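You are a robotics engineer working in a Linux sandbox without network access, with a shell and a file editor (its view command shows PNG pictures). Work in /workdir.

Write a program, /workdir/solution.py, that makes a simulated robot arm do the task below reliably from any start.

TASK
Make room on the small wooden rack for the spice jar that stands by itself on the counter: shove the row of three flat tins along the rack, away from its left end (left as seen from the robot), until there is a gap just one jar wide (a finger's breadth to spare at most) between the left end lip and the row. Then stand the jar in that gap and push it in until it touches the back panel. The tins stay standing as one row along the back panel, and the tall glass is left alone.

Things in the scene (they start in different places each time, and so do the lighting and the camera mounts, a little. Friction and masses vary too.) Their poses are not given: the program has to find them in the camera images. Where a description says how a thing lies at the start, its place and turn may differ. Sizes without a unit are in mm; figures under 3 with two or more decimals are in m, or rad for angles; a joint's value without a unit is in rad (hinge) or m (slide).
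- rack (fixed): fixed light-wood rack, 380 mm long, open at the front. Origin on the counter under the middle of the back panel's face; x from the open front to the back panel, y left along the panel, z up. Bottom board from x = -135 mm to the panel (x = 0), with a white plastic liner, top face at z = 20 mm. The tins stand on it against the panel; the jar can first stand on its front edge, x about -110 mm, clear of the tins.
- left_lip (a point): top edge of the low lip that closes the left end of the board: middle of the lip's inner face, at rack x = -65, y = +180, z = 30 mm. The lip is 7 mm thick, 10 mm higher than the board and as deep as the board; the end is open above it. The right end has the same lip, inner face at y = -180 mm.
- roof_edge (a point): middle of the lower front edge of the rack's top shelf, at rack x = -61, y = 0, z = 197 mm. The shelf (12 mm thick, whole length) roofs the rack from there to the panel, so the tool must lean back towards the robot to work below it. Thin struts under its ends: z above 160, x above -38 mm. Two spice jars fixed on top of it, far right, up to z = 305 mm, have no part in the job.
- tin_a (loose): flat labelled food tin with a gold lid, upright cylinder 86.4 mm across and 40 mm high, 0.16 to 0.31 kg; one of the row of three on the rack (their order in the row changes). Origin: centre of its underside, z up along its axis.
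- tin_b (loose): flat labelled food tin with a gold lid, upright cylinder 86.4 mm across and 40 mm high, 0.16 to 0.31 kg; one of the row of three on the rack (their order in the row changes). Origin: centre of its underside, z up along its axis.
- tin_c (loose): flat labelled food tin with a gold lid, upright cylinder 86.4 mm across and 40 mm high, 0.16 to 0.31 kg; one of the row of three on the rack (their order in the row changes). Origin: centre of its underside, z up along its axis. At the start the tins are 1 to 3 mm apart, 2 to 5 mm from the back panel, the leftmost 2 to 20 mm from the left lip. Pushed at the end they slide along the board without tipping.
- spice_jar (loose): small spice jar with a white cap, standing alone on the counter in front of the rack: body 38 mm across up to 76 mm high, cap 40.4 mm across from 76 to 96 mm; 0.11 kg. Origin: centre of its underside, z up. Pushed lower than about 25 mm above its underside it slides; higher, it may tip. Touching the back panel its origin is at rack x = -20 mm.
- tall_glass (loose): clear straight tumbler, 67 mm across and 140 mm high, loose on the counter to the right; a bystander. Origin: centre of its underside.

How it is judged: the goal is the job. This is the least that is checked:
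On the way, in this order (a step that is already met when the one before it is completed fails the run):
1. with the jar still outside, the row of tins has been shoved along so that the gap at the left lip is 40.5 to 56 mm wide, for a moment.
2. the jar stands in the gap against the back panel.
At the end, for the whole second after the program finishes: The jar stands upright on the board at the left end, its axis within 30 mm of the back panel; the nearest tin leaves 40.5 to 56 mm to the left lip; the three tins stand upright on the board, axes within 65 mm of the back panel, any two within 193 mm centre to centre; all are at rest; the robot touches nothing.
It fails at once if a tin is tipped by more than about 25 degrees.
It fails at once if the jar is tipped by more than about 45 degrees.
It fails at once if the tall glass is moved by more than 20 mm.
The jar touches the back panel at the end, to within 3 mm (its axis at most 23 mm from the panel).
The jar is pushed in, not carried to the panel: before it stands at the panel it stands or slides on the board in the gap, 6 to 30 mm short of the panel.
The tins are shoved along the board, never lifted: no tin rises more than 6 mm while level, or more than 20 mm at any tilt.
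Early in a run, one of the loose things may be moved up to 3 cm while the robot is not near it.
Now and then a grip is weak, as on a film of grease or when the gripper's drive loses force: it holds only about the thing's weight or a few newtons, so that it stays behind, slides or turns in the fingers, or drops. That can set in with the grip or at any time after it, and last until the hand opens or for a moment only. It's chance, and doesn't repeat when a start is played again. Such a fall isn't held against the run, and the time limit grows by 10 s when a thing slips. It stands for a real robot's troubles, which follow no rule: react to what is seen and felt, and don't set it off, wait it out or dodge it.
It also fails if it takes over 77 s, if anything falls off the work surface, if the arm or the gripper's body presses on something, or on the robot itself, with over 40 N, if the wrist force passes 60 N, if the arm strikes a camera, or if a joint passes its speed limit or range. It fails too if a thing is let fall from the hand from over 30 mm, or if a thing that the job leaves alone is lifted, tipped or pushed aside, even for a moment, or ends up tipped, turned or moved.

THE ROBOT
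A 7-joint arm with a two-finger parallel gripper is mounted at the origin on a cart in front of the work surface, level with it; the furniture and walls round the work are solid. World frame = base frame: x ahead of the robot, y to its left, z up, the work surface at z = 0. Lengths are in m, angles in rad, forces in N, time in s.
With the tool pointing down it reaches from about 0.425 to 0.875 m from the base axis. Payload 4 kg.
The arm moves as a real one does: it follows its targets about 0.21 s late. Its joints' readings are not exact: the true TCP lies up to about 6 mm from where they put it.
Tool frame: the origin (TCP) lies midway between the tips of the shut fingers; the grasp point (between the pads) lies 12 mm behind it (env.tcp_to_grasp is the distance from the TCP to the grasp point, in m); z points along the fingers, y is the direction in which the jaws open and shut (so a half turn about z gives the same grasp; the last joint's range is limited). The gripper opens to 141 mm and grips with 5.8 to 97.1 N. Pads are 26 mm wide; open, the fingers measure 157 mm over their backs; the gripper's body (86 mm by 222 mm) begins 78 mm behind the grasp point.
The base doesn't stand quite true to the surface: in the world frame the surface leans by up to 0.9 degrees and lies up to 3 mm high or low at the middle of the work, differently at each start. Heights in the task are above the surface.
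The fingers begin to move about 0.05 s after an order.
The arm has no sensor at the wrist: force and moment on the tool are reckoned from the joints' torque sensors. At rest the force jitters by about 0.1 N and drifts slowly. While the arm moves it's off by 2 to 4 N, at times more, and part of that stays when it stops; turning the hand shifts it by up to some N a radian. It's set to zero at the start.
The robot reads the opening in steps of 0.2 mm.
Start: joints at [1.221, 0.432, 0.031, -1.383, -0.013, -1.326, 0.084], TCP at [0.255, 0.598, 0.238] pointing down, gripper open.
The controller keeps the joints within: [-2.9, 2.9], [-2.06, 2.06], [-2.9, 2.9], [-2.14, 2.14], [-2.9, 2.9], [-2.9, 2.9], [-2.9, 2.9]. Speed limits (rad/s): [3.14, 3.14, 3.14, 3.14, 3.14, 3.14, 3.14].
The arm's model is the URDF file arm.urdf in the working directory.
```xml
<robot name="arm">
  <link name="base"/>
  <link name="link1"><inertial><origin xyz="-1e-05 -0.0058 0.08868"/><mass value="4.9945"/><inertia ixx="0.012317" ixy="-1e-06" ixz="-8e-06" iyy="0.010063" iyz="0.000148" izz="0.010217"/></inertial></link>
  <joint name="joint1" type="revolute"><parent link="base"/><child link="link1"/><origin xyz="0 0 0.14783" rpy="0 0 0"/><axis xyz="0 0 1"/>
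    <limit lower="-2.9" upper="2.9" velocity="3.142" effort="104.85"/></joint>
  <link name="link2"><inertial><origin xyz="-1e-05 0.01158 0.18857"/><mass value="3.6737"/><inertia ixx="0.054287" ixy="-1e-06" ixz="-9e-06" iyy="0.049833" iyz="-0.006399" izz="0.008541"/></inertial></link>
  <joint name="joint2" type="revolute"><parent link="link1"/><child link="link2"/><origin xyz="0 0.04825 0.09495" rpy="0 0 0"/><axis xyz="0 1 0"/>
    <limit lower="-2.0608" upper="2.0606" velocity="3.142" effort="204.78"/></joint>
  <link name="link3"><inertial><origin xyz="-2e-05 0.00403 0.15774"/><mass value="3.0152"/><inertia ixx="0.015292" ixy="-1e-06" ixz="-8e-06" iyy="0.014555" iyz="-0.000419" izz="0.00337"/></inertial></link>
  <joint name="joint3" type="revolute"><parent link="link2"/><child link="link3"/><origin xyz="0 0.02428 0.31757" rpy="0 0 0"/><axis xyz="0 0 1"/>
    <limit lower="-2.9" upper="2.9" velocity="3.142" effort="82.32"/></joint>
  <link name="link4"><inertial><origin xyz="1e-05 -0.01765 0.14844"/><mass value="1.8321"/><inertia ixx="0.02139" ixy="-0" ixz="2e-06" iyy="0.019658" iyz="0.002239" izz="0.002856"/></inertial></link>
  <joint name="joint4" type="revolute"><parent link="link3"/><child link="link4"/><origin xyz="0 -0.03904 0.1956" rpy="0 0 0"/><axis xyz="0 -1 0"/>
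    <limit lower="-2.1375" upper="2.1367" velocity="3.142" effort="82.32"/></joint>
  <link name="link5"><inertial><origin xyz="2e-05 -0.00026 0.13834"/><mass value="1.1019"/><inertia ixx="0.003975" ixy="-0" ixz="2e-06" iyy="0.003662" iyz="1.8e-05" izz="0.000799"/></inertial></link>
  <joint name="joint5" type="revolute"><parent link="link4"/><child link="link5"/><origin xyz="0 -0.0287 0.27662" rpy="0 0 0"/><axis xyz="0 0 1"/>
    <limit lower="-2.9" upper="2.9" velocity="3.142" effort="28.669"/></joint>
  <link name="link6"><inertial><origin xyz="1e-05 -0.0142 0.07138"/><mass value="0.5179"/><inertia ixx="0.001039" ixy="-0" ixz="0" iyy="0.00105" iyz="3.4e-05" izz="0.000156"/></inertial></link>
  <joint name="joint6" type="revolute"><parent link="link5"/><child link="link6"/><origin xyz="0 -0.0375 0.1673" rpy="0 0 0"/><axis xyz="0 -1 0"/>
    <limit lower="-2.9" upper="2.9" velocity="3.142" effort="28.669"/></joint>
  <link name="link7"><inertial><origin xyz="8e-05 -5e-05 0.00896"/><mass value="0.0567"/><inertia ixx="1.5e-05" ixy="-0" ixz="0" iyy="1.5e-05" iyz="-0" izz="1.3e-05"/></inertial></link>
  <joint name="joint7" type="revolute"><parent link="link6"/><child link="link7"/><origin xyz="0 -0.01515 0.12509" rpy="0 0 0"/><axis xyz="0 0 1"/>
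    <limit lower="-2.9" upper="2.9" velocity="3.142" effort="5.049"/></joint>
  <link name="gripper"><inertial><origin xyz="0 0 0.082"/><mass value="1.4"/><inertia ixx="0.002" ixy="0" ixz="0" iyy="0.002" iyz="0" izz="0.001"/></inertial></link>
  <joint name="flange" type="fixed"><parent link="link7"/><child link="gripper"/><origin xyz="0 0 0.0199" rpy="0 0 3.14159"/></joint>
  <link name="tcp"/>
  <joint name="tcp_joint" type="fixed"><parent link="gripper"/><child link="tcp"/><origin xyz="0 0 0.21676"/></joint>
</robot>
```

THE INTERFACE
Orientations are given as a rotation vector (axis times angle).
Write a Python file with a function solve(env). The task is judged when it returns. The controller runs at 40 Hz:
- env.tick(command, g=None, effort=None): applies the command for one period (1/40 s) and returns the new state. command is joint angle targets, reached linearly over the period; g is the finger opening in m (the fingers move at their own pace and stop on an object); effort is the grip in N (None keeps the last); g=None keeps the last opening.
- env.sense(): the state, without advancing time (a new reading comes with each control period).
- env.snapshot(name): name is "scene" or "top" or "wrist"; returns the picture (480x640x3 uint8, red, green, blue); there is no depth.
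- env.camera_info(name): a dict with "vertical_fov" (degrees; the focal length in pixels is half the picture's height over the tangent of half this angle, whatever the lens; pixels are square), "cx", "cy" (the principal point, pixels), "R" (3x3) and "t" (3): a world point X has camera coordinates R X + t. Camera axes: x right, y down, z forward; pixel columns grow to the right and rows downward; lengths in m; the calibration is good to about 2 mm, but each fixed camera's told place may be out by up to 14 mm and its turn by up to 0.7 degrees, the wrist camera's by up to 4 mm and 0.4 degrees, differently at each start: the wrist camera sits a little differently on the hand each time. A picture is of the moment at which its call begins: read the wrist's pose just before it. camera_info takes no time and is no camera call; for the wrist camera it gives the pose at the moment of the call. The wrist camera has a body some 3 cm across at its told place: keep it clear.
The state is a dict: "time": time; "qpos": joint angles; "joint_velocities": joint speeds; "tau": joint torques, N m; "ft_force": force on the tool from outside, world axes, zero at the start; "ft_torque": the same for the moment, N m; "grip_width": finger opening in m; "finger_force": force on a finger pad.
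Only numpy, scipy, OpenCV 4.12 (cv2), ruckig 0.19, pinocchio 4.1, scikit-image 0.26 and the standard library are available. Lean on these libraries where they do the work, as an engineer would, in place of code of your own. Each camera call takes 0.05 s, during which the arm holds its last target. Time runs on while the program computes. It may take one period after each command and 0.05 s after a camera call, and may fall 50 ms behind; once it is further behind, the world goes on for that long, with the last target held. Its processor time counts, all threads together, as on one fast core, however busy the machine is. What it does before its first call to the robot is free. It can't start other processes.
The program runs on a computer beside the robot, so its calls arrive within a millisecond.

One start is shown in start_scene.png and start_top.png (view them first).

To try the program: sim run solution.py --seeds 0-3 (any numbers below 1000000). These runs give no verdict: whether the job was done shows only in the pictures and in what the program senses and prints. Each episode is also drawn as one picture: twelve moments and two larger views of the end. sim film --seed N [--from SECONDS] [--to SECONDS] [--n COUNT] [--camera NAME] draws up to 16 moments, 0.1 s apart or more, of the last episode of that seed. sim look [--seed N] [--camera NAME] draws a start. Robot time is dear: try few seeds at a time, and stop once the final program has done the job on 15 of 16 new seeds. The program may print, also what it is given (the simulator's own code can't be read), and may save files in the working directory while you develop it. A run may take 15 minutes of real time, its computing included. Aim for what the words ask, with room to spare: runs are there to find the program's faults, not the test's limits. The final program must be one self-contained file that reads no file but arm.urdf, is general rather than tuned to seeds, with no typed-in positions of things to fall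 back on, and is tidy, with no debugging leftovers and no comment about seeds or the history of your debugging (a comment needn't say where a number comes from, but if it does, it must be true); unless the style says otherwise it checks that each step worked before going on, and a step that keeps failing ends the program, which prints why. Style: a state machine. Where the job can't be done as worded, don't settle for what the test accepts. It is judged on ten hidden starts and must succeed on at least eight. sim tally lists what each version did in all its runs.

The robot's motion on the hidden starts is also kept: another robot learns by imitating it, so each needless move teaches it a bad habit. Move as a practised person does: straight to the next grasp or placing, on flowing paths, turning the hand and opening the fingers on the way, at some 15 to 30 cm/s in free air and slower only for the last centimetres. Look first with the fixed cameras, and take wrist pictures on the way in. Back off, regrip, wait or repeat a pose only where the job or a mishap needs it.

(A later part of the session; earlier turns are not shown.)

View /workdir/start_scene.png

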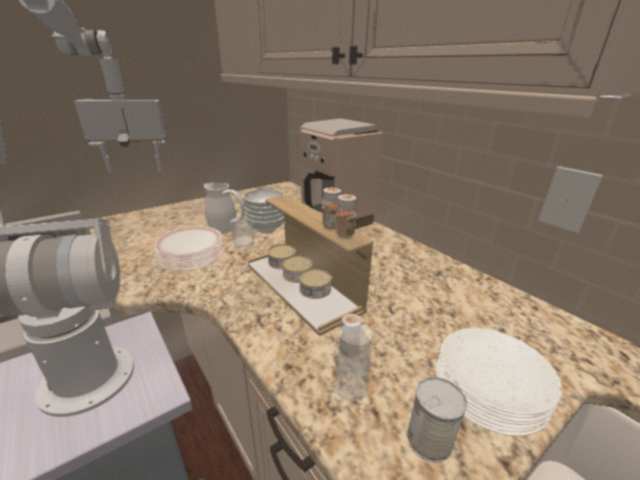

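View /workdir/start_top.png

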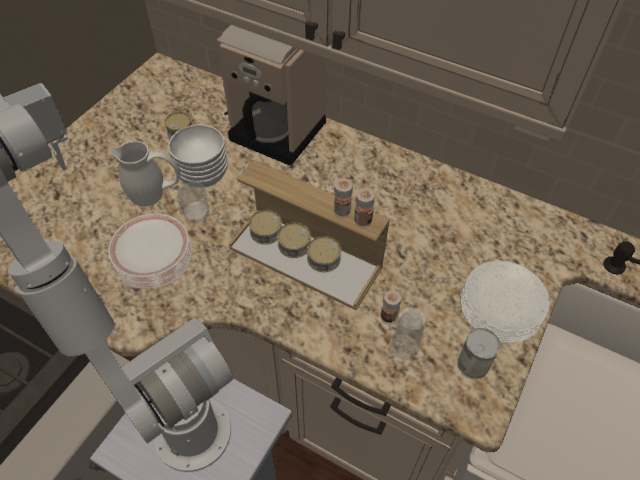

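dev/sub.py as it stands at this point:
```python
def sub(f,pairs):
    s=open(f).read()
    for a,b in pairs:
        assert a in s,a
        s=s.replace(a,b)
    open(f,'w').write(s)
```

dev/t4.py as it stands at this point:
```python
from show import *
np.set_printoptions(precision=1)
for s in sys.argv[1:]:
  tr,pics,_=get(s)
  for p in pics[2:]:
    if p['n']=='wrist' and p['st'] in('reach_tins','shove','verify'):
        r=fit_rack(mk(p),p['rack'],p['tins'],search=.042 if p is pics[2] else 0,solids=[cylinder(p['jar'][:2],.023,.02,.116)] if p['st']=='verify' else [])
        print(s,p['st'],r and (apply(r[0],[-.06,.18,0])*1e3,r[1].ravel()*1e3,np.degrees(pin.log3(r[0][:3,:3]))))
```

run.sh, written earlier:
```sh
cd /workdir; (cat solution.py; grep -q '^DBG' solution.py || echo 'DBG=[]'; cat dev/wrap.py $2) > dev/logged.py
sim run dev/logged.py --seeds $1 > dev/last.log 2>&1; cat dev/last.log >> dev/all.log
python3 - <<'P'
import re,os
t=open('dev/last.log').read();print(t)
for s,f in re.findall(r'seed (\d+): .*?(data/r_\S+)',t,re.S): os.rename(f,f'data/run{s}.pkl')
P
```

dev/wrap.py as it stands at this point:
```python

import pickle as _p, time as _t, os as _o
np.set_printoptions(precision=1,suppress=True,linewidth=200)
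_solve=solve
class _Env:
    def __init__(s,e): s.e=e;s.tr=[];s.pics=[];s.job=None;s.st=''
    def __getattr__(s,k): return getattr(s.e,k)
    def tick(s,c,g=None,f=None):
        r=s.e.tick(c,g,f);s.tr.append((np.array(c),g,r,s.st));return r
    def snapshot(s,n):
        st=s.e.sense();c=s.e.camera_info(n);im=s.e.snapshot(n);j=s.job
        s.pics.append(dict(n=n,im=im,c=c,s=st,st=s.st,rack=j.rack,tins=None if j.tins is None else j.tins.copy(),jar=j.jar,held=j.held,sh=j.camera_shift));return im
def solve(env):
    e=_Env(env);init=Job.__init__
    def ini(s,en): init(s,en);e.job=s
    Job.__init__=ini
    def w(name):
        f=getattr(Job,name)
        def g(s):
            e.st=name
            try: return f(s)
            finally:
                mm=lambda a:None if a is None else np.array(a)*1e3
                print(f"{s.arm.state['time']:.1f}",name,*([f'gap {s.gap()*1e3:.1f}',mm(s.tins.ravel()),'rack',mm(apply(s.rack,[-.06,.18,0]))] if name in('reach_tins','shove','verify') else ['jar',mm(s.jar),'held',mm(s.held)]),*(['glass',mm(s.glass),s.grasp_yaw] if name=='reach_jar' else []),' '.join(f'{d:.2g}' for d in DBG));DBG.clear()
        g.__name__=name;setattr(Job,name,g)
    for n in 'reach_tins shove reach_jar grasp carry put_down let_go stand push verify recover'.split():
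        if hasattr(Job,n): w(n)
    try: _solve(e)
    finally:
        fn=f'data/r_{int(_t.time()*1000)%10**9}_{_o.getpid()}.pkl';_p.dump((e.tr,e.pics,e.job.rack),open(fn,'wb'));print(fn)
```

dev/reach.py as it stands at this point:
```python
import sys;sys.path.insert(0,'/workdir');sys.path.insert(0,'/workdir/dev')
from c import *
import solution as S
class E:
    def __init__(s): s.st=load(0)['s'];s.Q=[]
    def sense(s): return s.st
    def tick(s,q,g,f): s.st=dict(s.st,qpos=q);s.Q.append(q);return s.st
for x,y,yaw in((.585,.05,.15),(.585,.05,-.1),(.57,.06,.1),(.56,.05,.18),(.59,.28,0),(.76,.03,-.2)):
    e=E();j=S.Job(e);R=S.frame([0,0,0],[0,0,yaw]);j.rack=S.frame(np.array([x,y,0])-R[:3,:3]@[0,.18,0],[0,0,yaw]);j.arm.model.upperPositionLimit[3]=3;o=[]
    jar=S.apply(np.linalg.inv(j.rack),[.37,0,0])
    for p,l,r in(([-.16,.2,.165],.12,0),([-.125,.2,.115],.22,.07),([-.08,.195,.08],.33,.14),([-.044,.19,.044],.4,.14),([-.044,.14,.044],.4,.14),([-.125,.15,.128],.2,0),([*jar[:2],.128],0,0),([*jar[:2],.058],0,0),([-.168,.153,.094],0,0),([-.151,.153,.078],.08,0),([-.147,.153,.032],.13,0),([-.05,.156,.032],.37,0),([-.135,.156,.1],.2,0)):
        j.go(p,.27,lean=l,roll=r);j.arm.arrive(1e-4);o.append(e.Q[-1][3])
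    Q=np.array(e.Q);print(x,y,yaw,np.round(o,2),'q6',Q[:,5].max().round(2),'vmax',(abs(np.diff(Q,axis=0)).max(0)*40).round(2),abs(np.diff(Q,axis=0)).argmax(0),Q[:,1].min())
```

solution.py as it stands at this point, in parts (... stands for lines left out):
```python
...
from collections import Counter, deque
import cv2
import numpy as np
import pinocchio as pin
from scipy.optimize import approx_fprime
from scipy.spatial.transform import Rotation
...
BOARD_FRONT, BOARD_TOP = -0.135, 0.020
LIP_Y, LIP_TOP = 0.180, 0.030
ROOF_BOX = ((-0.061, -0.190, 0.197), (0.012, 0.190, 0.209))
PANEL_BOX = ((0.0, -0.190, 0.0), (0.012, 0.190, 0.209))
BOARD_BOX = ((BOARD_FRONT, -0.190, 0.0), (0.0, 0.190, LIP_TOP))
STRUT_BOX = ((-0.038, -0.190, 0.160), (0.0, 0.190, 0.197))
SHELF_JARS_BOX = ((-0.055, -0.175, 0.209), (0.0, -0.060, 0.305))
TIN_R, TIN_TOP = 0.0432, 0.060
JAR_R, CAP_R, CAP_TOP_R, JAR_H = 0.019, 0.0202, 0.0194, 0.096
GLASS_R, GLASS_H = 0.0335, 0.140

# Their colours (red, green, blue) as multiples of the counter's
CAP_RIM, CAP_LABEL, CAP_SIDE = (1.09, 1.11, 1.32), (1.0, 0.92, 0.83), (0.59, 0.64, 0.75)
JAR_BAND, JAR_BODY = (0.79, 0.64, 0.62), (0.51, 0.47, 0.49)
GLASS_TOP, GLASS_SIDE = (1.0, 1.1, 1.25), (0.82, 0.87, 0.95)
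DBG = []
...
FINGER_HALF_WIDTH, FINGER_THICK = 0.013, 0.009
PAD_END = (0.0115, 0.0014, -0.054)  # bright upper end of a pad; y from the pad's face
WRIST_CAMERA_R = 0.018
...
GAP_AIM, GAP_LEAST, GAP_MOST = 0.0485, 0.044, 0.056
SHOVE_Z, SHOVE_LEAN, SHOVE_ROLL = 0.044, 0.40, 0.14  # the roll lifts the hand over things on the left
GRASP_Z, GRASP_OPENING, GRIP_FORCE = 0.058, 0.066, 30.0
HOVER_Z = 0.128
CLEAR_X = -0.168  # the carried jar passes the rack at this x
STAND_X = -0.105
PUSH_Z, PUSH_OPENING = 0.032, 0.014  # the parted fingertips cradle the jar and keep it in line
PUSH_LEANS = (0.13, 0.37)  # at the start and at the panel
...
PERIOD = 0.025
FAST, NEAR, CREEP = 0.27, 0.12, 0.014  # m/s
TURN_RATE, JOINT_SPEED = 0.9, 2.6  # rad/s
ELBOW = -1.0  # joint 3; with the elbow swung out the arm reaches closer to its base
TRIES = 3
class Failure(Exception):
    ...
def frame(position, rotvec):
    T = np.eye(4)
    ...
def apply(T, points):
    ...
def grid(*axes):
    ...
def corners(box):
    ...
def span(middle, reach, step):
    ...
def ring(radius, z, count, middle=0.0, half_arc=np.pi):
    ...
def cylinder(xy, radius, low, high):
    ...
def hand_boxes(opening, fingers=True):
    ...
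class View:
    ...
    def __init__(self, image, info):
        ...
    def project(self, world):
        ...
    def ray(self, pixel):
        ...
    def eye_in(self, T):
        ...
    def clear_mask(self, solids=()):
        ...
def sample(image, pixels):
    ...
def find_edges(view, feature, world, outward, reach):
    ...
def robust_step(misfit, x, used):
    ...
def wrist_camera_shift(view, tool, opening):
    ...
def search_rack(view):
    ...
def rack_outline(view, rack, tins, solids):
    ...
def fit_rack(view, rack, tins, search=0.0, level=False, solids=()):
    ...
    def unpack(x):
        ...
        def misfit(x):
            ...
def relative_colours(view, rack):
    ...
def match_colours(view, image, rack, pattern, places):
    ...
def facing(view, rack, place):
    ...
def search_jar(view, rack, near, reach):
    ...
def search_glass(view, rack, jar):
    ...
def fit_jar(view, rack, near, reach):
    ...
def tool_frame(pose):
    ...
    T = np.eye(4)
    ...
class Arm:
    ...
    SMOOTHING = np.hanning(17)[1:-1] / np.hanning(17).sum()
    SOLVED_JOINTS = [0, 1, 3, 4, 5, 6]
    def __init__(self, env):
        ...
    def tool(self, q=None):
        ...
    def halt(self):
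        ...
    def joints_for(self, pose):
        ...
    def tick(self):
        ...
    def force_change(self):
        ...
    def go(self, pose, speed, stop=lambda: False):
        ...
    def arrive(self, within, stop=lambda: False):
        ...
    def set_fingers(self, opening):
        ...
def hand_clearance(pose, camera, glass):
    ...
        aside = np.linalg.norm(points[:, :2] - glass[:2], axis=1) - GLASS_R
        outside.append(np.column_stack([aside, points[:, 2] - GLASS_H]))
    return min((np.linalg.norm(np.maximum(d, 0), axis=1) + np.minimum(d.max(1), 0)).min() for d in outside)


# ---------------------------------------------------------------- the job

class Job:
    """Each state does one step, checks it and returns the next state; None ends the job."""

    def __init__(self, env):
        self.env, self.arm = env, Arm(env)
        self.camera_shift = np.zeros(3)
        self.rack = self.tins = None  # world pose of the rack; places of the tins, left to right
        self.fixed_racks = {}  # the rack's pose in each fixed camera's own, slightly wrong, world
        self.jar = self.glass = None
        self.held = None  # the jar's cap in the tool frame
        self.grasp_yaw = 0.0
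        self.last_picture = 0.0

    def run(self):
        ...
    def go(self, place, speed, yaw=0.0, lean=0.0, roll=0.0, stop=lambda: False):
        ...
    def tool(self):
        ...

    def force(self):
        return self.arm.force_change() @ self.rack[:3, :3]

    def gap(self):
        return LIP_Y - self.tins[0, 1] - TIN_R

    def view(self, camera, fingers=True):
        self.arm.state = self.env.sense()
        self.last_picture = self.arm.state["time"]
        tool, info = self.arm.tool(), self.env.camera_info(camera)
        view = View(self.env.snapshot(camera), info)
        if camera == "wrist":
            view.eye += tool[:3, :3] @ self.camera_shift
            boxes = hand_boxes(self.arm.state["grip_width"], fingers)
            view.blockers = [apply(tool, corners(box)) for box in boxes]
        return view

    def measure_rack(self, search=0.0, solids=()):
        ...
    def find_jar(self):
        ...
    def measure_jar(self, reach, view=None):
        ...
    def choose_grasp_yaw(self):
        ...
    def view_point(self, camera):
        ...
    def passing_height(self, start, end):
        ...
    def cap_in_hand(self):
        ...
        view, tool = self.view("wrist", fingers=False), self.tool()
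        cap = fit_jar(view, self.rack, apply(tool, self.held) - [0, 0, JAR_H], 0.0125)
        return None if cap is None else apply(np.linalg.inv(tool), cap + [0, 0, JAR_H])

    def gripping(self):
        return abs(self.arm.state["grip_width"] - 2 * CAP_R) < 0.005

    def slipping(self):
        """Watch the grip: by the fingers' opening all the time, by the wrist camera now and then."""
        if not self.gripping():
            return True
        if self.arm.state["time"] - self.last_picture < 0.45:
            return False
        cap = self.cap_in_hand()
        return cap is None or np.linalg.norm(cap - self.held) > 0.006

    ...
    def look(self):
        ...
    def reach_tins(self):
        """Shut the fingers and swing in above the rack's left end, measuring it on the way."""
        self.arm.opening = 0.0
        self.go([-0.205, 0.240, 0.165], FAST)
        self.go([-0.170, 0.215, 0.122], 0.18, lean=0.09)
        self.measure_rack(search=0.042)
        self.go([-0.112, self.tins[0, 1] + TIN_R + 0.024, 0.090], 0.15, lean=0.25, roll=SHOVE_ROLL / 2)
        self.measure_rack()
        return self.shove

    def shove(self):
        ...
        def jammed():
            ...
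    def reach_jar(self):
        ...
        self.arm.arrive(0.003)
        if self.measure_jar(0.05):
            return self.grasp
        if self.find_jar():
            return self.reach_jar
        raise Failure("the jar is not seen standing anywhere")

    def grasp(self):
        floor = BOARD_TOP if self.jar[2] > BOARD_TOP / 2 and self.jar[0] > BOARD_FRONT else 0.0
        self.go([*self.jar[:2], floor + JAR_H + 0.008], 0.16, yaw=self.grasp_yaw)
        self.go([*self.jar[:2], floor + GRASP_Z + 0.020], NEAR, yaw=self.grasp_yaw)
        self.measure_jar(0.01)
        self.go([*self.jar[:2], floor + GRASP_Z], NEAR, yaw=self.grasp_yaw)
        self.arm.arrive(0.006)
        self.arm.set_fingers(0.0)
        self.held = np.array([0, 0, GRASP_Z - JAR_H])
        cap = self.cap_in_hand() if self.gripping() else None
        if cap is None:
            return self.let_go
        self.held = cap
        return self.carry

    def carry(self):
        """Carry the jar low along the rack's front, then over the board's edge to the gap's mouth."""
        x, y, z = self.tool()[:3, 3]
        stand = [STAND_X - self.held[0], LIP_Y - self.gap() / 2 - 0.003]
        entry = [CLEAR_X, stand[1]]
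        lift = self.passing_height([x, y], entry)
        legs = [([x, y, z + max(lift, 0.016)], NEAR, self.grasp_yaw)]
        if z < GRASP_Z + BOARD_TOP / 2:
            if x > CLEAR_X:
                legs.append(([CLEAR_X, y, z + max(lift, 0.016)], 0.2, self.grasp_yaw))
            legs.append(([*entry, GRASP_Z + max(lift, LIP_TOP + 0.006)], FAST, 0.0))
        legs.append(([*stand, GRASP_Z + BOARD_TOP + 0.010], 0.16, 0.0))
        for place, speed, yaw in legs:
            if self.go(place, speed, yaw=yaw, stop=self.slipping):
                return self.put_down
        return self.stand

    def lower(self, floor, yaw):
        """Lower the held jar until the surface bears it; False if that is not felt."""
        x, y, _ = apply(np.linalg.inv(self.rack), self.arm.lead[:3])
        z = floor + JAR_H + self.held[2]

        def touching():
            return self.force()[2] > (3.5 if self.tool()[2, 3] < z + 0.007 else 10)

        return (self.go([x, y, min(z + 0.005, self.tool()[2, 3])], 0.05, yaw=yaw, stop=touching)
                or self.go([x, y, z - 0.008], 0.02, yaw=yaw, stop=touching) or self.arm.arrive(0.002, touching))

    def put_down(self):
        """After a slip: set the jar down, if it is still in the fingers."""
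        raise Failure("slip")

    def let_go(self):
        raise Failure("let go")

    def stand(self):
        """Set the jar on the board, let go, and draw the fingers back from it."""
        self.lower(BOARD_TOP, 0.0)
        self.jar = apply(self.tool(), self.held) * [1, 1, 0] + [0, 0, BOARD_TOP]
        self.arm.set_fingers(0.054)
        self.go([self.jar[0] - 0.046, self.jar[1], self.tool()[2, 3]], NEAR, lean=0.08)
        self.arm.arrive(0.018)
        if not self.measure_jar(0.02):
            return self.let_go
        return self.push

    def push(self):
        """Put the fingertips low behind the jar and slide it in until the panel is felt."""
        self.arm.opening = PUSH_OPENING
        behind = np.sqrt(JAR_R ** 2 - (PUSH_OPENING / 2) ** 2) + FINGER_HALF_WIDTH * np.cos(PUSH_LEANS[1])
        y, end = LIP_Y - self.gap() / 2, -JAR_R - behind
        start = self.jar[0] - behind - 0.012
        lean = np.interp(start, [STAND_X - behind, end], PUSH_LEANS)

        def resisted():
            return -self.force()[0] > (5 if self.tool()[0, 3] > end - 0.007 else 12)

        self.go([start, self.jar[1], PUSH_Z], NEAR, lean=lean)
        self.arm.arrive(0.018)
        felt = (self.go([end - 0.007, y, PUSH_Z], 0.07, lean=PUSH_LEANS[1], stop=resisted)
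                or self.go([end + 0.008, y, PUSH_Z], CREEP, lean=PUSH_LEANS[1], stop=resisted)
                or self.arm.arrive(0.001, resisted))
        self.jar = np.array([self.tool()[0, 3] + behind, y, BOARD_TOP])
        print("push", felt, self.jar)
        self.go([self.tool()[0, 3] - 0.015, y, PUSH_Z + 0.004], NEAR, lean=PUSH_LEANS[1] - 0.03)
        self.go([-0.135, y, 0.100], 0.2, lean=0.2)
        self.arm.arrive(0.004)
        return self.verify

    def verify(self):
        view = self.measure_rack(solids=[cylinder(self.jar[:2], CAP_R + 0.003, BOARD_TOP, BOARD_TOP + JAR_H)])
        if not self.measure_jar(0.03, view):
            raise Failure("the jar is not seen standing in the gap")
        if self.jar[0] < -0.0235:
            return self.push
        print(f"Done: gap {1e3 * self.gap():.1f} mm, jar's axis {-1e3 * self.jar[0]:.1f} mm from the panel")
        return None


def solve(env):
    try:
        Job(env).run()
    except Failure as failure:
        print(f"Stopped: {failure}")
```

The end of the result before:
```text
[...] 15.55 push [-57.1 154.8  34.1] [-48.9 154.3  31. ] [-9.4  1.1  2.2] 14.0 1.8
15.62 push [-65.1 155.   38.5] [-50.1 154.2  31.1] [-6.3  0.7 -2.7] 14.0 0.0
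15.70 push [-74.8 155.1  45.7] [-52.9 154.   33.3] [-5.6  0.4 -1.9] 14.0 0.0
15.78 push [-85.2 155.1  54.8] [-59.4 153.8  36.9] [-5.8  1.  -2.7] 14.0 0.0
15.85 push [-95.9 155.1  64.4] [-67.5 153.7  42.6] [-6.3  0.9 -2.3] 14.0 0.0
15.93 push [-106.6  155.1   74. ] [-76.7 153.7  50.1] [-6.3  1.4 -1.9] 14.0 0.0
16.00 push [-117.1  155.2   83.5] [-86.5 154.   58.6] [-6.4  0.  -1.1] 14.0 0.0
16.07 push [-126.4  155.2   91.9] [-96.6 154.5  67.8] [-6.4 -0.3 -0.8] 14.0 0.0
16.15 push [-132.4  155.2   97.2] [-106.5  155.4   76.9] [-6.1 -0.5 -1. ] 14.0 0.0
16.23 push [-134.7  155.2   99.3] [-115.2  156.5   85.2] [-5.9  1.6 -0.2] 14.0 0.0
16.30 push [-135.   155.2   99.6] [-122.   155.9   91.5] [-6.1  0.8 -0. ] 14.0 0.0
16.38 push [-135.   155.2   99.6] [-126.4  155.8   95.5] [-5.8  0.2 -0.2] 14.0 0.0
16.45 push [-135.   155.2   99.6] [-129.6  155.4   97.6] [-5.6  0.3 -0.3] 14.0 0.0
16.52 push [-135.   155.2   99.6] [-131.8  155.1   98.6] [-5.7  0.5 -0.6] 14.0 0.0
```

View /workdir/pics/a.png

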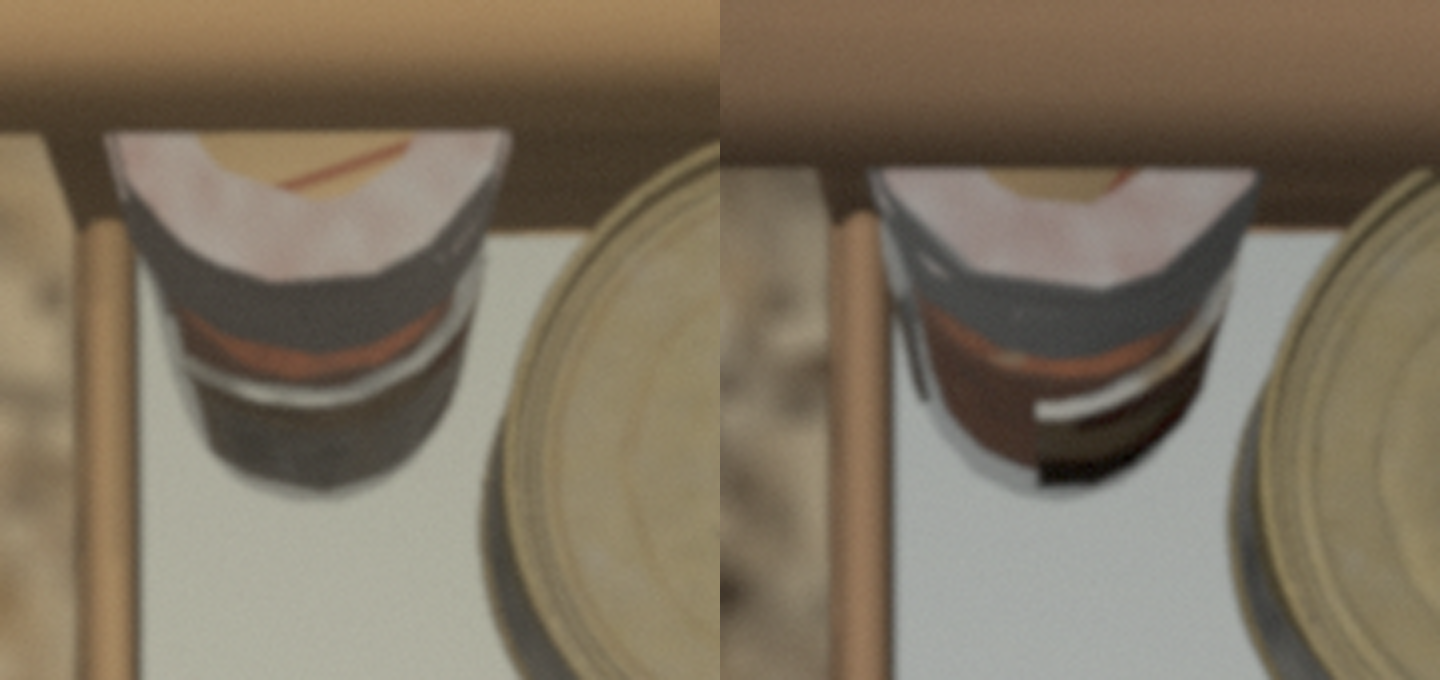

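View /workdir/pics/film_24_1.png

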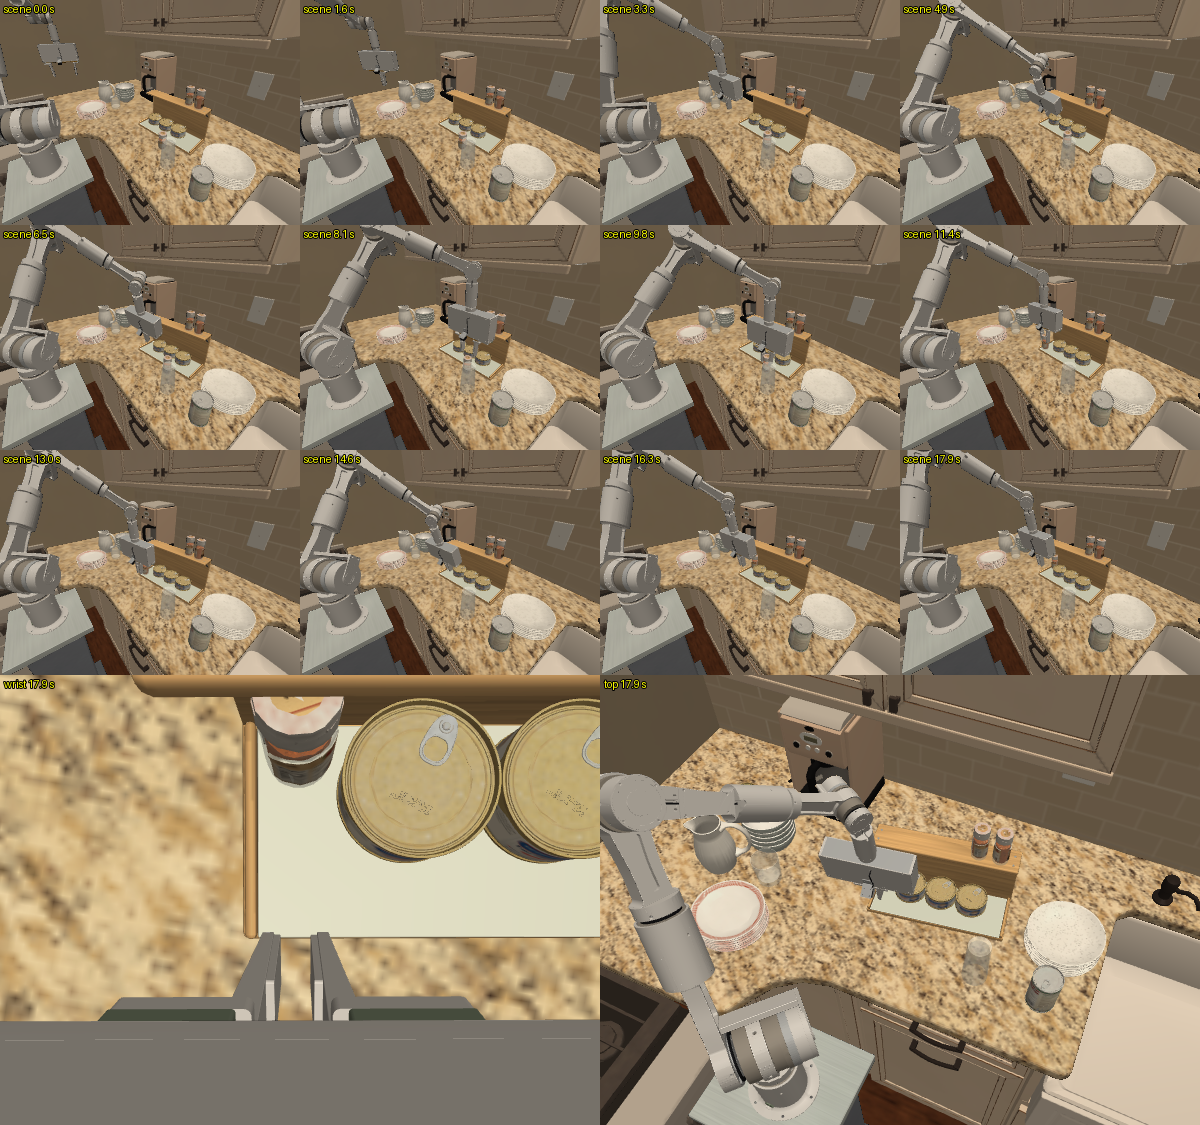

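```bash
cd /workdir; cat >> dev/mid.py <<'E'


def fit_jar_foot(view, rack, near):
    """The place of the jar standing on the liner, from its foot; for when the roof hides the cap."""
    side, dark, x, slack = facing(view, rack, near), -view.image[..., 2], np.zeros(2), 0.01
    outward, edge = ring(1, 0, 24, side, 1.1), ring(JAR_R - 0.001, 0, 24, side, 1.1) + near

    def outline(x):
        return apply(rack, edge + [*x * slack, 0])

    for reach in (12, 6):
        found, across, fall = find_edges(view, dark, outline(x), outward @ rack[:3, :3].T, reach)
        x, off = robust_step(lambda x: np.sum((view.project(outline(x)) - found) * across, 1), x, fall > 15)
    DBG.append(np.mean((fall > 15) & (np.abs(off) < 3)))
    return near + [*x * slack, 0] if np.mean((fall > 15) & (np.abs(off) < 3)) >= 0.5 else None
E
python3 - <<'E'
import sys;sys.path.insert(0,'dev')
from sub import sub
sub('dev/head.py',[('0.0202, 0.0194','0.0202, 0.0197')])
t=open('dev/tail.py').read();a=t.index('    def grasp(self):');b=t.index('def solve')
c=t.index('    def slipping');d=t.index('    # States')
sub('dev/tail.py',[(t[c:d],'''    def cap_moved(self):
        cap = self.cap_in_hand()
        return cap is None or np.linalg.norm(cap - self.held) > 0.006

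    def slipping(self):
        """Watch the grip: by the fingers' opening, and by wrist pictures at lift-off and on the way."""
        if not self.gripping():
            return True
        place, (last, interval) = self.arm.tool()[:3, 3], self.grip_check
        if np.linalg.norm(place - last) < interval:
            return False
        self.grip_check = place, 0.11
        return self.cap_moved()

    def lower(self, place, floor, yaw):
        """Lower the held jar until the surface bears it, or to just below where it should."""
        z = floor + self.grip_height

        def touching():
            return self.force()[2] > (3.5 if self.tool()[2, 3] < z + 0.007 else 10)

        return (self.go([*place, z + 0.005], 0.06, yaw=yaw, stop=touching)
                or self.go([*place, z - 0.007], 0.02, yaw=yaw, stop=touching)
                or self.arm.arrive(0.002, touching))

'''),(t[a:b],'''    def grasp(self):
        floor = surface_under(self.jar)
        if self.tool()[2, 3] > floor + JAR_H:
            self.go([*self.jar[:2], floor + JAR_H + 0.008], 0.16, yaw=self.grasp_yaw)
            self.go([*self.jar[:2], floor + GRASP_Z + 0.020], NEAR, yaw=self.grasp_yaw)
            self.measure_jar(0.01)
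        self.go([*self.jar[:2], floor + GRASP_Z], NEAR, yaw=self.grasp_yaw)
        self.arm.arrive(0.006)
        self.arm.set_fingers(0.0)
        self.grip_height = self.tool()[2, 3] - floor
        self.held = np.array([0, 0, self.grip_height - JAR_H])
        cap = self.cap_in_hand() if self.gripping() else None
        if cap is None:
            return self.let_go
        self.held = cap
        return self.carry

    def carry(self):
        """Carry the jar low along the rack's front, then over the board's edge to the gap's mouth."""
        x, y, z = self.tool()[:3, 3]
        stand = self.stand_place()
        entry = [CLEAR_X, stand[1]]
        over_glass = self.passing_height([x, y], entry)
        lifted = z + max(over_glass, 0.016)
        legs = [([x, y, lifted], NEAR, self.grasp_yaw)]
        if not surface_under(self.jar):
            if x > CLEAR_X + 0.008:
                legs.append(([CLEAR_X, y, lifted], 0.2, self.grasp_yaw))
            legs.append(([*entry, self.grip_height + max(over_glass, LIP_TOP + 0.006)], FAST, 0.0))
        legs.append(([*stand, self.grip_height + BOARD_TOP + 0.012], 0.16, 0.0))
        self.grip_check = self.arm.tool()[:3, 3], 0.014
        for place, speed, yaw in legs:
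            if self.go(place, speed, yaw=yaw, stop=self.slipping):
                return self.put_down
        return self.stand

    def stand(self):
        """Set the jar on the board, let go, and draw the fingers back from it."""
        self.lower(self.stand_place(), BOARD_TOP, 0.0)
        if not self.gripping():
            return self.let_go
        self.jar = apply(self.tool(), self.held) * [1, 1, 0] + [0, 0, BOARD_TOP]
        self.arm.set_fingers(0.048)
        self.arm.opening = GRASP_OPENING
        self.go([self.jar[0] - 0.046, self.jar[1], self.tool()[2, 3]], NEAR, lean=0.08)
        self.arm.arrive(0.018)
        return self.push if self.measure_jar(0.02) and self.jar_before_gap() else self.let_go

    def put_down(self):
        """After a slip: stand the jar on what is below it, if it is still between the fingers."""
        print("The jar has slipped")
        if self.gripping():
            place = apply(self.tool(), self.held)[:2]
            if CLEAR_X < place[0] < BOARD_FRONT + JAR_R and abs(place[1]) < LIP_Y + JAR_R:
                place[0] = CLEAR_X
                self.go([*place, self.tool()[2, 3]], NEAR, yaw=self.hand_yaw())
            self.lower(place, surface_under(place), self.hand_yaw())
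        return self.let_go

    def let_go(self):
        """After a mishap: open the fingers and find the jar again, first between them."""
        self.arm.set_fingers(GRASP_OPENING)
        self.grasp_yaw = self.hand_yaw()
        here = self.tool()[:3, 3]
        self.jar = np.array([*here[:2], surface_under(here)])
        if self.measure_jar(0.012, self.view("wrist", fingers=False)):
            return self.grasp
        self.go([*here[:2], BOARD_TOP + JAR_H + 0.015], NEAR, yaw=self.grasp_yaw)
        self.arm.arrive(0.006)
        if self.measure_jar(0.05):
            return self.reach_jar
        self.go([-0.160, LIP_Y, HOVER_Z + 0.03], FAST)
        self.arm.arrive(0.02)
        if self.find_jar():
            return self.reach_jar
        raise Failure("the jar is not seen standing anywhere")

    def push(self):
        """Put the fingertips low behind the jar and slide it in until the panel is felt."""
        self.arm.opening = PUSH_OPENING
        behind = np.sqrt(JAR_R ** 2 - (PUSH_OPENING / 2) ** 2) + FINGER_HALF_WIDTH * np.cos(PUSH_LEANS[1])
        y, end = LIP_Y - self.gap() / 2, -JAR_R - behind
        start = self.jar[0] - behind - 0.012
        lean = np.interp(start, [STAND_X - behind, end], PUSH_LEANS)

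        def resisted():
            return -self.force()[0] > (4 if self.tool()[0, 3] > end - 0.007 else 12)

        self.go([start, self.jar[1], PUSH_Z], NEAR, lean=lean)
        self.arm.arrive(0.018)
        self.felt_stop = (self.go([end - 0.006, y, PUSH_Z], 0.08, lean=PUSH_LEANS[1], stop=resisted)
                          or self.go([end + 0.008, y, PUSH_Z], CREEP, lean=PUSH_LEANS[1], stop=resisted)
                          or self.arm.arrive(0.001, resisted))
        self.jar = np.array([self.tool()[0, 3] + behind, y, BOARD_TOP])
        self.go([self.tool()[0, 3] - 0.015, y, PUSH_Z + 0.004], NEAR, lean=PUSH_LEANS[1] - 0.03)
        self.go([-0.130, y, 0.095], 0.2, lean=0.2)
        self.arm.arrive(0.004)
        return self.verify

    def verify(self):
        view = self.measure_rack(solids=[cylinder(self.jar[:2], CAP_R + 0.003, BOARD_TOP, BOARD_TOP + JAR_H)])
        jar = fit_jar_foot(view, self.rack, self.jar)
        if jar is None:
            raise Failure("the jar is not seen standing in the gap")
        self.jar = jar
        if not self.felt_stop or jar[0] < -0.023:
            return self.push
        if self.gap() > GAP_MOST:
            raise Failure(f"the gap has become too wide: {1e3 * self.gap():.0f} mm")
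        print(f"Done: gap {1e3 * self.gap():.1f} mm, jar's axis {-1e3 * jar[0]:.1f} mm from the panel")
        return None


'''),
("        self.last_picture = 0.0\n","        self.grip_height = GRASP_Z\n        self.grip_check = None  # where the grip was last looked at, and how far on to look again\n        self.felt_stop = False\n"),
('''        self.last_picture = self.arm.state["time"]\n''',''),
("    def view(self, camera","""    def hand_yaw(self):
        return np.arctan2(self.tool()[1, 0], self.tool()[0, 0])

    def stand_place(self):
        \"\"\"Where the hand stands the jar: in line with the gap, a little further from the lip.\"\"\"
        return [STAND_X - self.held[0], LIP_Y - self.gap() / 2 - 0.003]

    def jar_before_gap(self):
        return self.jar[0] > STAND_X - 0.015 and abs(self.jar[1] - LIP_Y + self.gap() / 2) < 0.012

    def view(self, camera"""),
("class Job:",'''def surface_under(place):
    return BOARD_TOP if place[0] > BOARD_FRONT and abs(place[1]) < LIP_Y else 0.0


class Job:'''),
('''        self.go([-0.205, 0.240, 0.165], FAST)
        self.go([-0.170, 0.215, 0.122], 0.18, lean=0.09)
''','''        self.go([-0.155, 0.245, 0.175], FAST, lean=0.18)
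        self.go([-0.130, 0.222, 0.118], 0.16, lean=0.22)
'''),
("self.go([-0.112, self.tins[0, 1] + TIN_R + 0.024, 0.090], 0.15, lean=0.25, roll=SHOVE_ROLL / 2)","self.go([-0.090, self.tins[0, 1] + TIN_R + 0.026, 0.075], NEAR, lean=0.30, roll=SHOVE_ROLL / 2)"),
])
sub('dev/wrap.py',[("if name in('reach_tins','shove','verify') else","if name in('reach_tins','shove') else")])
sub('dev/reach.py',[("([-.16,.2,.165],.12,0),([-.125,.2,.115],.22,.07),([-.08,.195,.08],.33,.14)","([-.155,.245,.175],.18,0),([-.13,.222,.118],.22,0),([-.09,.195,.075],.3,.07)"),("[-.125,.15,.128],.2","[-.16,.155,.128],.1"),("[-.135,.156,.1]","[-.13,.156,.095]")])
E
cat dev/head.py dev/mid.py dev/tail.py > solution.py; python3 dev/reach.py; bash dev/run.sh 8-13; cd dev; python3 t4.py 8 9 10 11 12 13
```

```text
0.585 0.05 0.15 [-2.02 -2.04 -2.02 -2.   -1.97 -1.99 -2.05 -2.1  -1.95 -1.99 -2.04 -2.01 -2.03] q6 -0.66 vmax [0.87 0.73 0.51 0.56 1.73 0.53 2.04] [127 251  38  12 128 104 127] 0.12314620512436758
0.585 0.05 -0.1 [-1.95 -2.01 -2.03 -2.02 -2.03 -2.01 -2.05 -2.1  -1.97 -2.01 -2.06 -2.02 -2.05] q6 -0.55 vmax [0.71 0.73 0.54 0.54 1.98 0.65 2.12] [123 247  69  12 190 201 190] 0.2010723226984918
0.57 0.06 0.1 [-2.04 -2.07 -2.06 -2.04 -2.02 -2.03 -2.05 -2.1  -1.99 -2.03 -2.08 -2.05 -2.07] q6 -0.6 vmax [0.9  0.73 0.54 0.57 1.87 0.6  2.2 ] [124 246  63  12 192 100 124] 0.1162390462500913
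0.56 0.05 0.18 [-2.09 -2.11 -2.08 -2.05 -2.02 -2.04 -2.05 -2.1  -2.01 -2.04 -2.1  -2.06 -2.08] q6 -0.64 vmax [1.   0.89 0.52 0.59 1.99 0.65 2.38] [126 103  75  12 126 102 126] 0.04009696501775088
0.59 0.28 0 [-1.69 -1.77 -1.84 -1.86 -1.92 -1.82 -2.05 -2.1  -1.79 -1.83 -1.88 -1.86 -1.86] q6 -0.59 vmax [0.57 0.73 0.78 0.42 1.56 0.81 1.64] [277 253  51 304 165 177 165] 0.305060146919266
0.76 0.03 -0.2 [-1.51 -1.56 -1.61 -1.61 -1.64 -1.58 -2.05 -2.1  -1.54 -1.58 -1.64 -1.61 -1.62] q6 -0.74 vmax [0.37 0.73 0.46 0.7  1.21 0.61 1.12] [137 286  55 332 203 214 203] 0.30513577832429145
seed 8: ran (16.8 s, 0.05 s of it while the program computed)
  peaks (forces smoothed over 0.04 s; joint_speed as a share of its limit): {'wrist_N': 10.98, 'joint_speed': 0.5}
  printed:
    3.1 reach_tins gap 13.6 [-45.2 123.2 -46.2  33.  -47.5 -53.4] rack [527.2  67.5  -5.8] 
    6.2 shove gap 50.4 [-44.5  86.4 -45.   -0.1 -47.5 -84.5] rack [526.   68.1  -2.5] 0.12 0.19
    7.0 reach_jar jar [-179.3    6.1    1.7] held None glass [-232.5 -159.     0. ] 0.0 0.35 42
    8.4 grasp jar [-179.3    7.7    0.6] held [ -0.4   0.  -36.9] 0.13 61 0.29 39
    9.7 carry jar [-179.3    7.7    0.6] held [ -0.4   0.  -36.9] 0.28 39 0.32 39
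    11.2 stand jar [-105.4  152.3   22.2] held [ -0.4   0.  -36.9] 0.11 52
    15.4 push jar [-17.1 154.8  20. ] held [ -0.4   0.  -36.9] 
    Done: gap 50.4 mm, jar's axis 19.7 mm from the panel
    15.4 verify jar [-19.7 155.5  20. ] held [ -0.4   0.  -36.9] 1
    data/r_219403881_1977.pkl
seed 9: ran (17.72 s, 0.2 s of it while the program computed)
  peaks (forces smoothed over 0.04 s; joint_speed as a share of its limit): {'wrist_N': 9.9, 'joint_speed': 0.49}
  printed:
    2.7 reach_tins gap 4.4 [-45.8 132.4 -47.5  41.5 -48.7 -43.7] rack [517.4 182.3  -6.9] 
    6.0 shove gap 50.6 [-44.4  86.2 -44.7  -0.3 -48.7 -84.5] rack [516.2 183.   -2.9] 0.087 0.14
    7.6 reach_jar jar [-182.5 -172.5    3.3] held None glass [-180.5 -286.     0. ] 0.6981317007977318 0.23 34
    9.0 grasp jar [-182.8 -171.2    1.5] held [ -0.7  -0.1 -38.3] 0.13 57 0.32 38
    10.9 carry jar [-182.8 -171.2    1.5] held [ -0.7  -0.1 -38.3] 0.31 38 0.31 38 0.32 38
    12.4 stand jar [-105.2  151.9   20.8] held [ -0.7  -0.1 -38.3] 0.34 46
    16.4 push jar [-18.2 154.7  20. ] held [ -0.7  -0.1 -38.3] 
    Done: gap 50.6 mm, jar's axis 19.5 mm from the panel
    16.4 verify jar [-19.5 157.   20. ] held [ -0.7  -0.1 -38.3] 0.75
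    data/r_219436429_1979.pkl
seed 10: ran (16.17 s)
  peaks (forces smoothed over 0.04 s; joint_speed as a share of its limit): {'wrist_N': 9.87, 'joint_speed': 0.36}
  printed:
    2.9 reach_tins gap 18.7 [-45.9 118.1 -47.6  29.  -47.2 -57.2] rack [597.8 147.4  -2.9] 
    6.3 shove gap 49.2 [-44.4  87.6 -45.2   1.8 -47.2 -84.5] rack [597.9 148.4  -0.9] 0.2 0.67
    7.0 reach_jar jar [-215.7   81.     4.4] held None glass None 0.0 0.26 34
    8.4 grasp jar [-216.5   81.4    2.3] held [ -0.9   0.1 -37.4] 0.17 57 0.32 40
    9.4 carry jar [-216.5   81.4    2.3] held [ -0.9   0.1 -37.4] 0.33 40
    11.0 stand jar [-105.   155.4   22.1] held [ -0.9   0.1 -37.4] 0.32 47
    14.8 push jar [-19.6 155.4  20. ] held [ -0.9   0.1 -37.4] 
    Done: gap 49.2 mm, jar's axis 20.8 mm from the panel
    14.8 verify jar [-20.8 156.1  20. ] held [ -0.9   0.1 -37.4] 1
    data/r_219405130_1982.pkl
seed 11: ran (17.01 s, 0.06 s of it while the program computed)
  peaks (forces smoothed over 0.04 s; joint_speed as a share of its limit): {'wrist_N': 8.39, 'joint_speed': 0.33}
  printed:
    3.0 reach_tins gap 3.7 [-47.1 133.1 -47.5  43.6 -49.2 -45.2] rack [616.  160.7  -7.9] 
    6.8 shove gap 50.5 [-46.5  86.3 -44.8   0.3 -49.2 -84.5] rack [615.3 161.6  -4.5] 0.11 0.69
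    7.6 reach_jar jar [-202.    25.3   -2. ] held None glass None 0.0 0.37 30
    9.0 grasp jar [-201.3   28.    -1.6] held [ -0.6  -0.2 -35.1] 0.11 62 0.26 37
    10.2 carry jar [-201.3   28.    -1.6] held [ -0.6  -0.2 -35.1] 0.27 37 0.35 37
    11.8 stand jar [-106.7  152.6   18. ] held [ -0.6  -0.2 -35.1] 0.23 37
    15.7 push jar [-19.  154.7  20. ] held [ -0.6  -0.2 -35.1] 
    Done: gap 50.3 mm, jar's axis 20.5 mm from the panel
    15.7 verify jar [-20.5 156.4  20. ] held [ -0.6  -0.2 -35.1] 1
    data/r_219412143_1985.pkl
seed 12: ran (17.95 s)
  peaks (forces smoothed over 0.04 s; joint_speed as a share of its limit): {'wrist_N': 10.3, 'joint_speed': 0.38}
  printed:
    2.7 reach_tins gap 16.7 [-46.5 120.1 -47.8  29.7 -47.9 -55.8] rack [544.1 227.9  -5. ] 
    5.7 shove gap 49.9 [-46.6  86.9 -45.5   0.4 -47.9 -84.5] rack [544.2 228.4  -2.2] 0.11 0.11
    7.7 reach_jar jar [-181.8 -278.6    1.1] held None glass [ -72.5 -317.     0. ] 0.0 0.2 45
    9.1 grasp jar [-182.  -277.9    1.2] held [ -0.8   0.1 -37.1] 0.093 64 0.31 38
    11.4 carry jar [-182.  -277.9    1.2] held [ -0.8   0.1 -37.1] 0.31 39 0.33 39 0.3 40 0.36 41
    12.8 stand jar [-104.1  152.    20.9] held [ -0.8   0.1 -37.1] 0.17 57
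    16.6 push jar [-19.3 155.   20. ] held [ -0.8   0.1 -37.1] 
    Done: gap 49.8 mm, jar's axis 20.2 mm from the panel
    16.6 verify jar [-20.2 159.4  20. ] held [ -0.8   0.1 -37.1] 1
    data/r_219532885_2018.pkl
seed 13: ran (18.55 s)
  peaks (forces smoothed over 0.04 s; joint_speed as a share of its limit): {'wrist_N': 9.99, 'joint_speed': 0.36}
  printed:
    2.5 reach_tins gap 3.8 [-46.6 133.  -48.8  43.5 -47.8 -42.4] rack [545.  254.9  -2.4] 
    5.8 shove gap 49.4 [-44.2  87.4 -45.3   1.1 -47.8 -84.5] rack [545.4 255.4   0.5] 0.17 0.13
    7.9 reach_jar jar [-117.5 -265.4   -2.9] held None glass [-124.5 -428.5    0. ] 0.0 0.15 53
    9.3 grasp jar [-117.7 -265.5   -2.1] held [ -0.1   0.  -36. ] 0.11 60 0.27 41
    11.9 carry jar [-117.7 -265.5   -2.1] held [ -0.1   0.  -36. ] 0.26 42 0.28 41 0.3 40 0.35 40
    13.4 stand jar [-106.   153.    20.5] held [ -0.1   0.  -36. ] 0.19 60
    17.2 push jar [-19.7 155.3  20. ] held [ -0.1   0.  -36. ] 
    Done: gap 49.5 mm, jar's axis 20.1 mm from the panel
    17.2 verify jar [-20.1 153.6  20. ] held [ -0.1   0.  -36. ] 1
    data/r_219508516_2021.pkl
seed 8 drawn, picture: /workdir/pics/film_30_8.png
seed 9 drawn, picture: /workdir/pics/film_30_9.png
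seed 10 drawn, picture: /workdir/pics/film_30_10.png
seed 11 drawn, picture: /workdir/pics/film_30_11.png
seed 12 drawn, picture: /workdir/pics/film_30_12.png
seed 13 drawn, picture: /workdir/pics/film_30_13.png
6 run

8 reach_tins (array([527.9,  66.6,  -6.3]), array([-46. , 123.1, -46.7,  33.8, -47.5, -53.4]), array([-0. , -0. ,  5.7]))
8 reach_tins (array([527.2,  67.5,  -5.8]), array([-45.2, 123.2, -46.2,  33. , -47.5, -53.4]), array([-0. ,  0. ,  5.7]))
8 shove (array([526. ,  68.1,  -2.5]), array([-44.5,  86.4, -45. ,  -0.1, -47.5, -84.5]), array([-0. , -0. ,  5.7]))
8 verify (array([527.2,  68.2,  -2.5]), array([-45. ,  86.4, -45.2,   0.1, -47.5, -84.5]), array([-0.1, -0. ,  5.6]))
9 reach_tins (array([518.6, 181.6,  -7.4]), array([-46. , 132.5, -47.3,  41.8, -48.7, -43.7]), array([-0. ,  0. ,  5.7]))
9 reach_tins (array([517.4, 182.3,  -6.9]), array([-45.8, 132.4, -47.5,  41.5, -48.7, -43.7]), array([-0.1,  0. ,  5.7]))
9 shove (array([516.2, 183. ,  -2.9]), array([-44.4,  86.2, -44.7,  -0.3, -48.7, -84.5]), array([-0.1, -0. ,  5.5]))
9 verify (array([517.2, 183.1,  -3. ]), array([-44.8,  86.2, -45. ,   0. , -48.7, -84.5]), array([-0.1, -0. ,  5.6]))
10 reach_tins (array([598.7, 147.1,  -4.3]), array([-46.2, 118. , -47. ,  30.1, -47.2, -57.2]), array([-0. ,  0. , -7.2]))
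10 reach_tins (array([597.8, 147.4,  -2.9]), array([-45.9, 118.1, -47.6,  29. , -47.2, -57.2]), array([-0. ,  0. , -7.2]))
10 shove None
10 shove (array([597.9, 148.4,  -0.9]), array([-44.4,  87.6, -45.2,   1.8, -47.2, -84.5]), array([-0. ,  0. , -7.2]))
10 verify (array([597.7, 148.1,  -0.5]), array([-44.3,  87.6, -45.1,   1.6, -47.2, -84.5]), array([-0.1,  0. , -7.2]))
11 reach_tins (array([616.6, 159.2,  -7.7]), array([-47.5, 133.3, -47.5,  43.8, -49.2, -45.2]), array([-0.1, -0. , -9.9]))
11 reach_tins (array([616. , 160.7,  -7.9]), array([-47.1, 133.1, -47.5,  43.6, -49.2, -45.2]), array([-0.1, -0. , -9.9]))
11 shove None
11 shove (array([615.3, 161.6,  -4.5]), array([-46.5,  86.3, -44.8,   0.3, -49.2, -84.5]), array([-0.1, -0. , -9.9]))
11 verify (array([615.2, 161.2,  -3.7]), array([-46.5,  86.5, -45.1,   0.3, -49.2, -84.5]), array([ -0.1,  -0. , -10. ]))
12 reach_tins (array([544.8, 227.7,  -5.4]), array([-47.1, 119.9, -47.3,  30.2, -47.9, -55.8]), array([-0. , -0. , -6.7]))
12 reach_tins (array([544.1, 227.9,  -5. ]), array([-46.5, 120.1, -47.8,  29.7, -47.9, -55.8]), array([-0. , -0. , -6.7]))
12 shove (array([544.2, 228.4,  -2.2]), array([-46.6,  86.9, -45.5,   0.4, -47.9, -84.5]), array([-0. , -0. , -6.8]))
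12 verify (array([544.2, 228.3,  -1.6]), array([-46.5,  87. , -45.8,   0.6, -47.9, -84.5]), array([-0.1, -0.1, -6.8]))
13 reach_tins (array([545.8, 254.2,  -3.3]), array([-46.7, 133. , -48.2,  43.4, -47.8, -42.4]), array([-0., -0., -5.]))
13 reach_tins (array([545. , 254.9,  -2.4]), array([-46.6, 133. , -48.8,  43.5, -47.8, -42.4]), array([-0., -0., -5.]))
13 shove (array([545.4, 255.4,   0.5]), array([-44.2,  87.4, -45.3,   1.1, -47.8, -84.5]), array([-0. , -0. , -5.1]))
13 verify (array([545.4, 255.5,   0.5]), array([-44.1,  87.3, -45.2,   1.4, -47.8, -84.5]), array([-0. , -0. , -5.1]))
```

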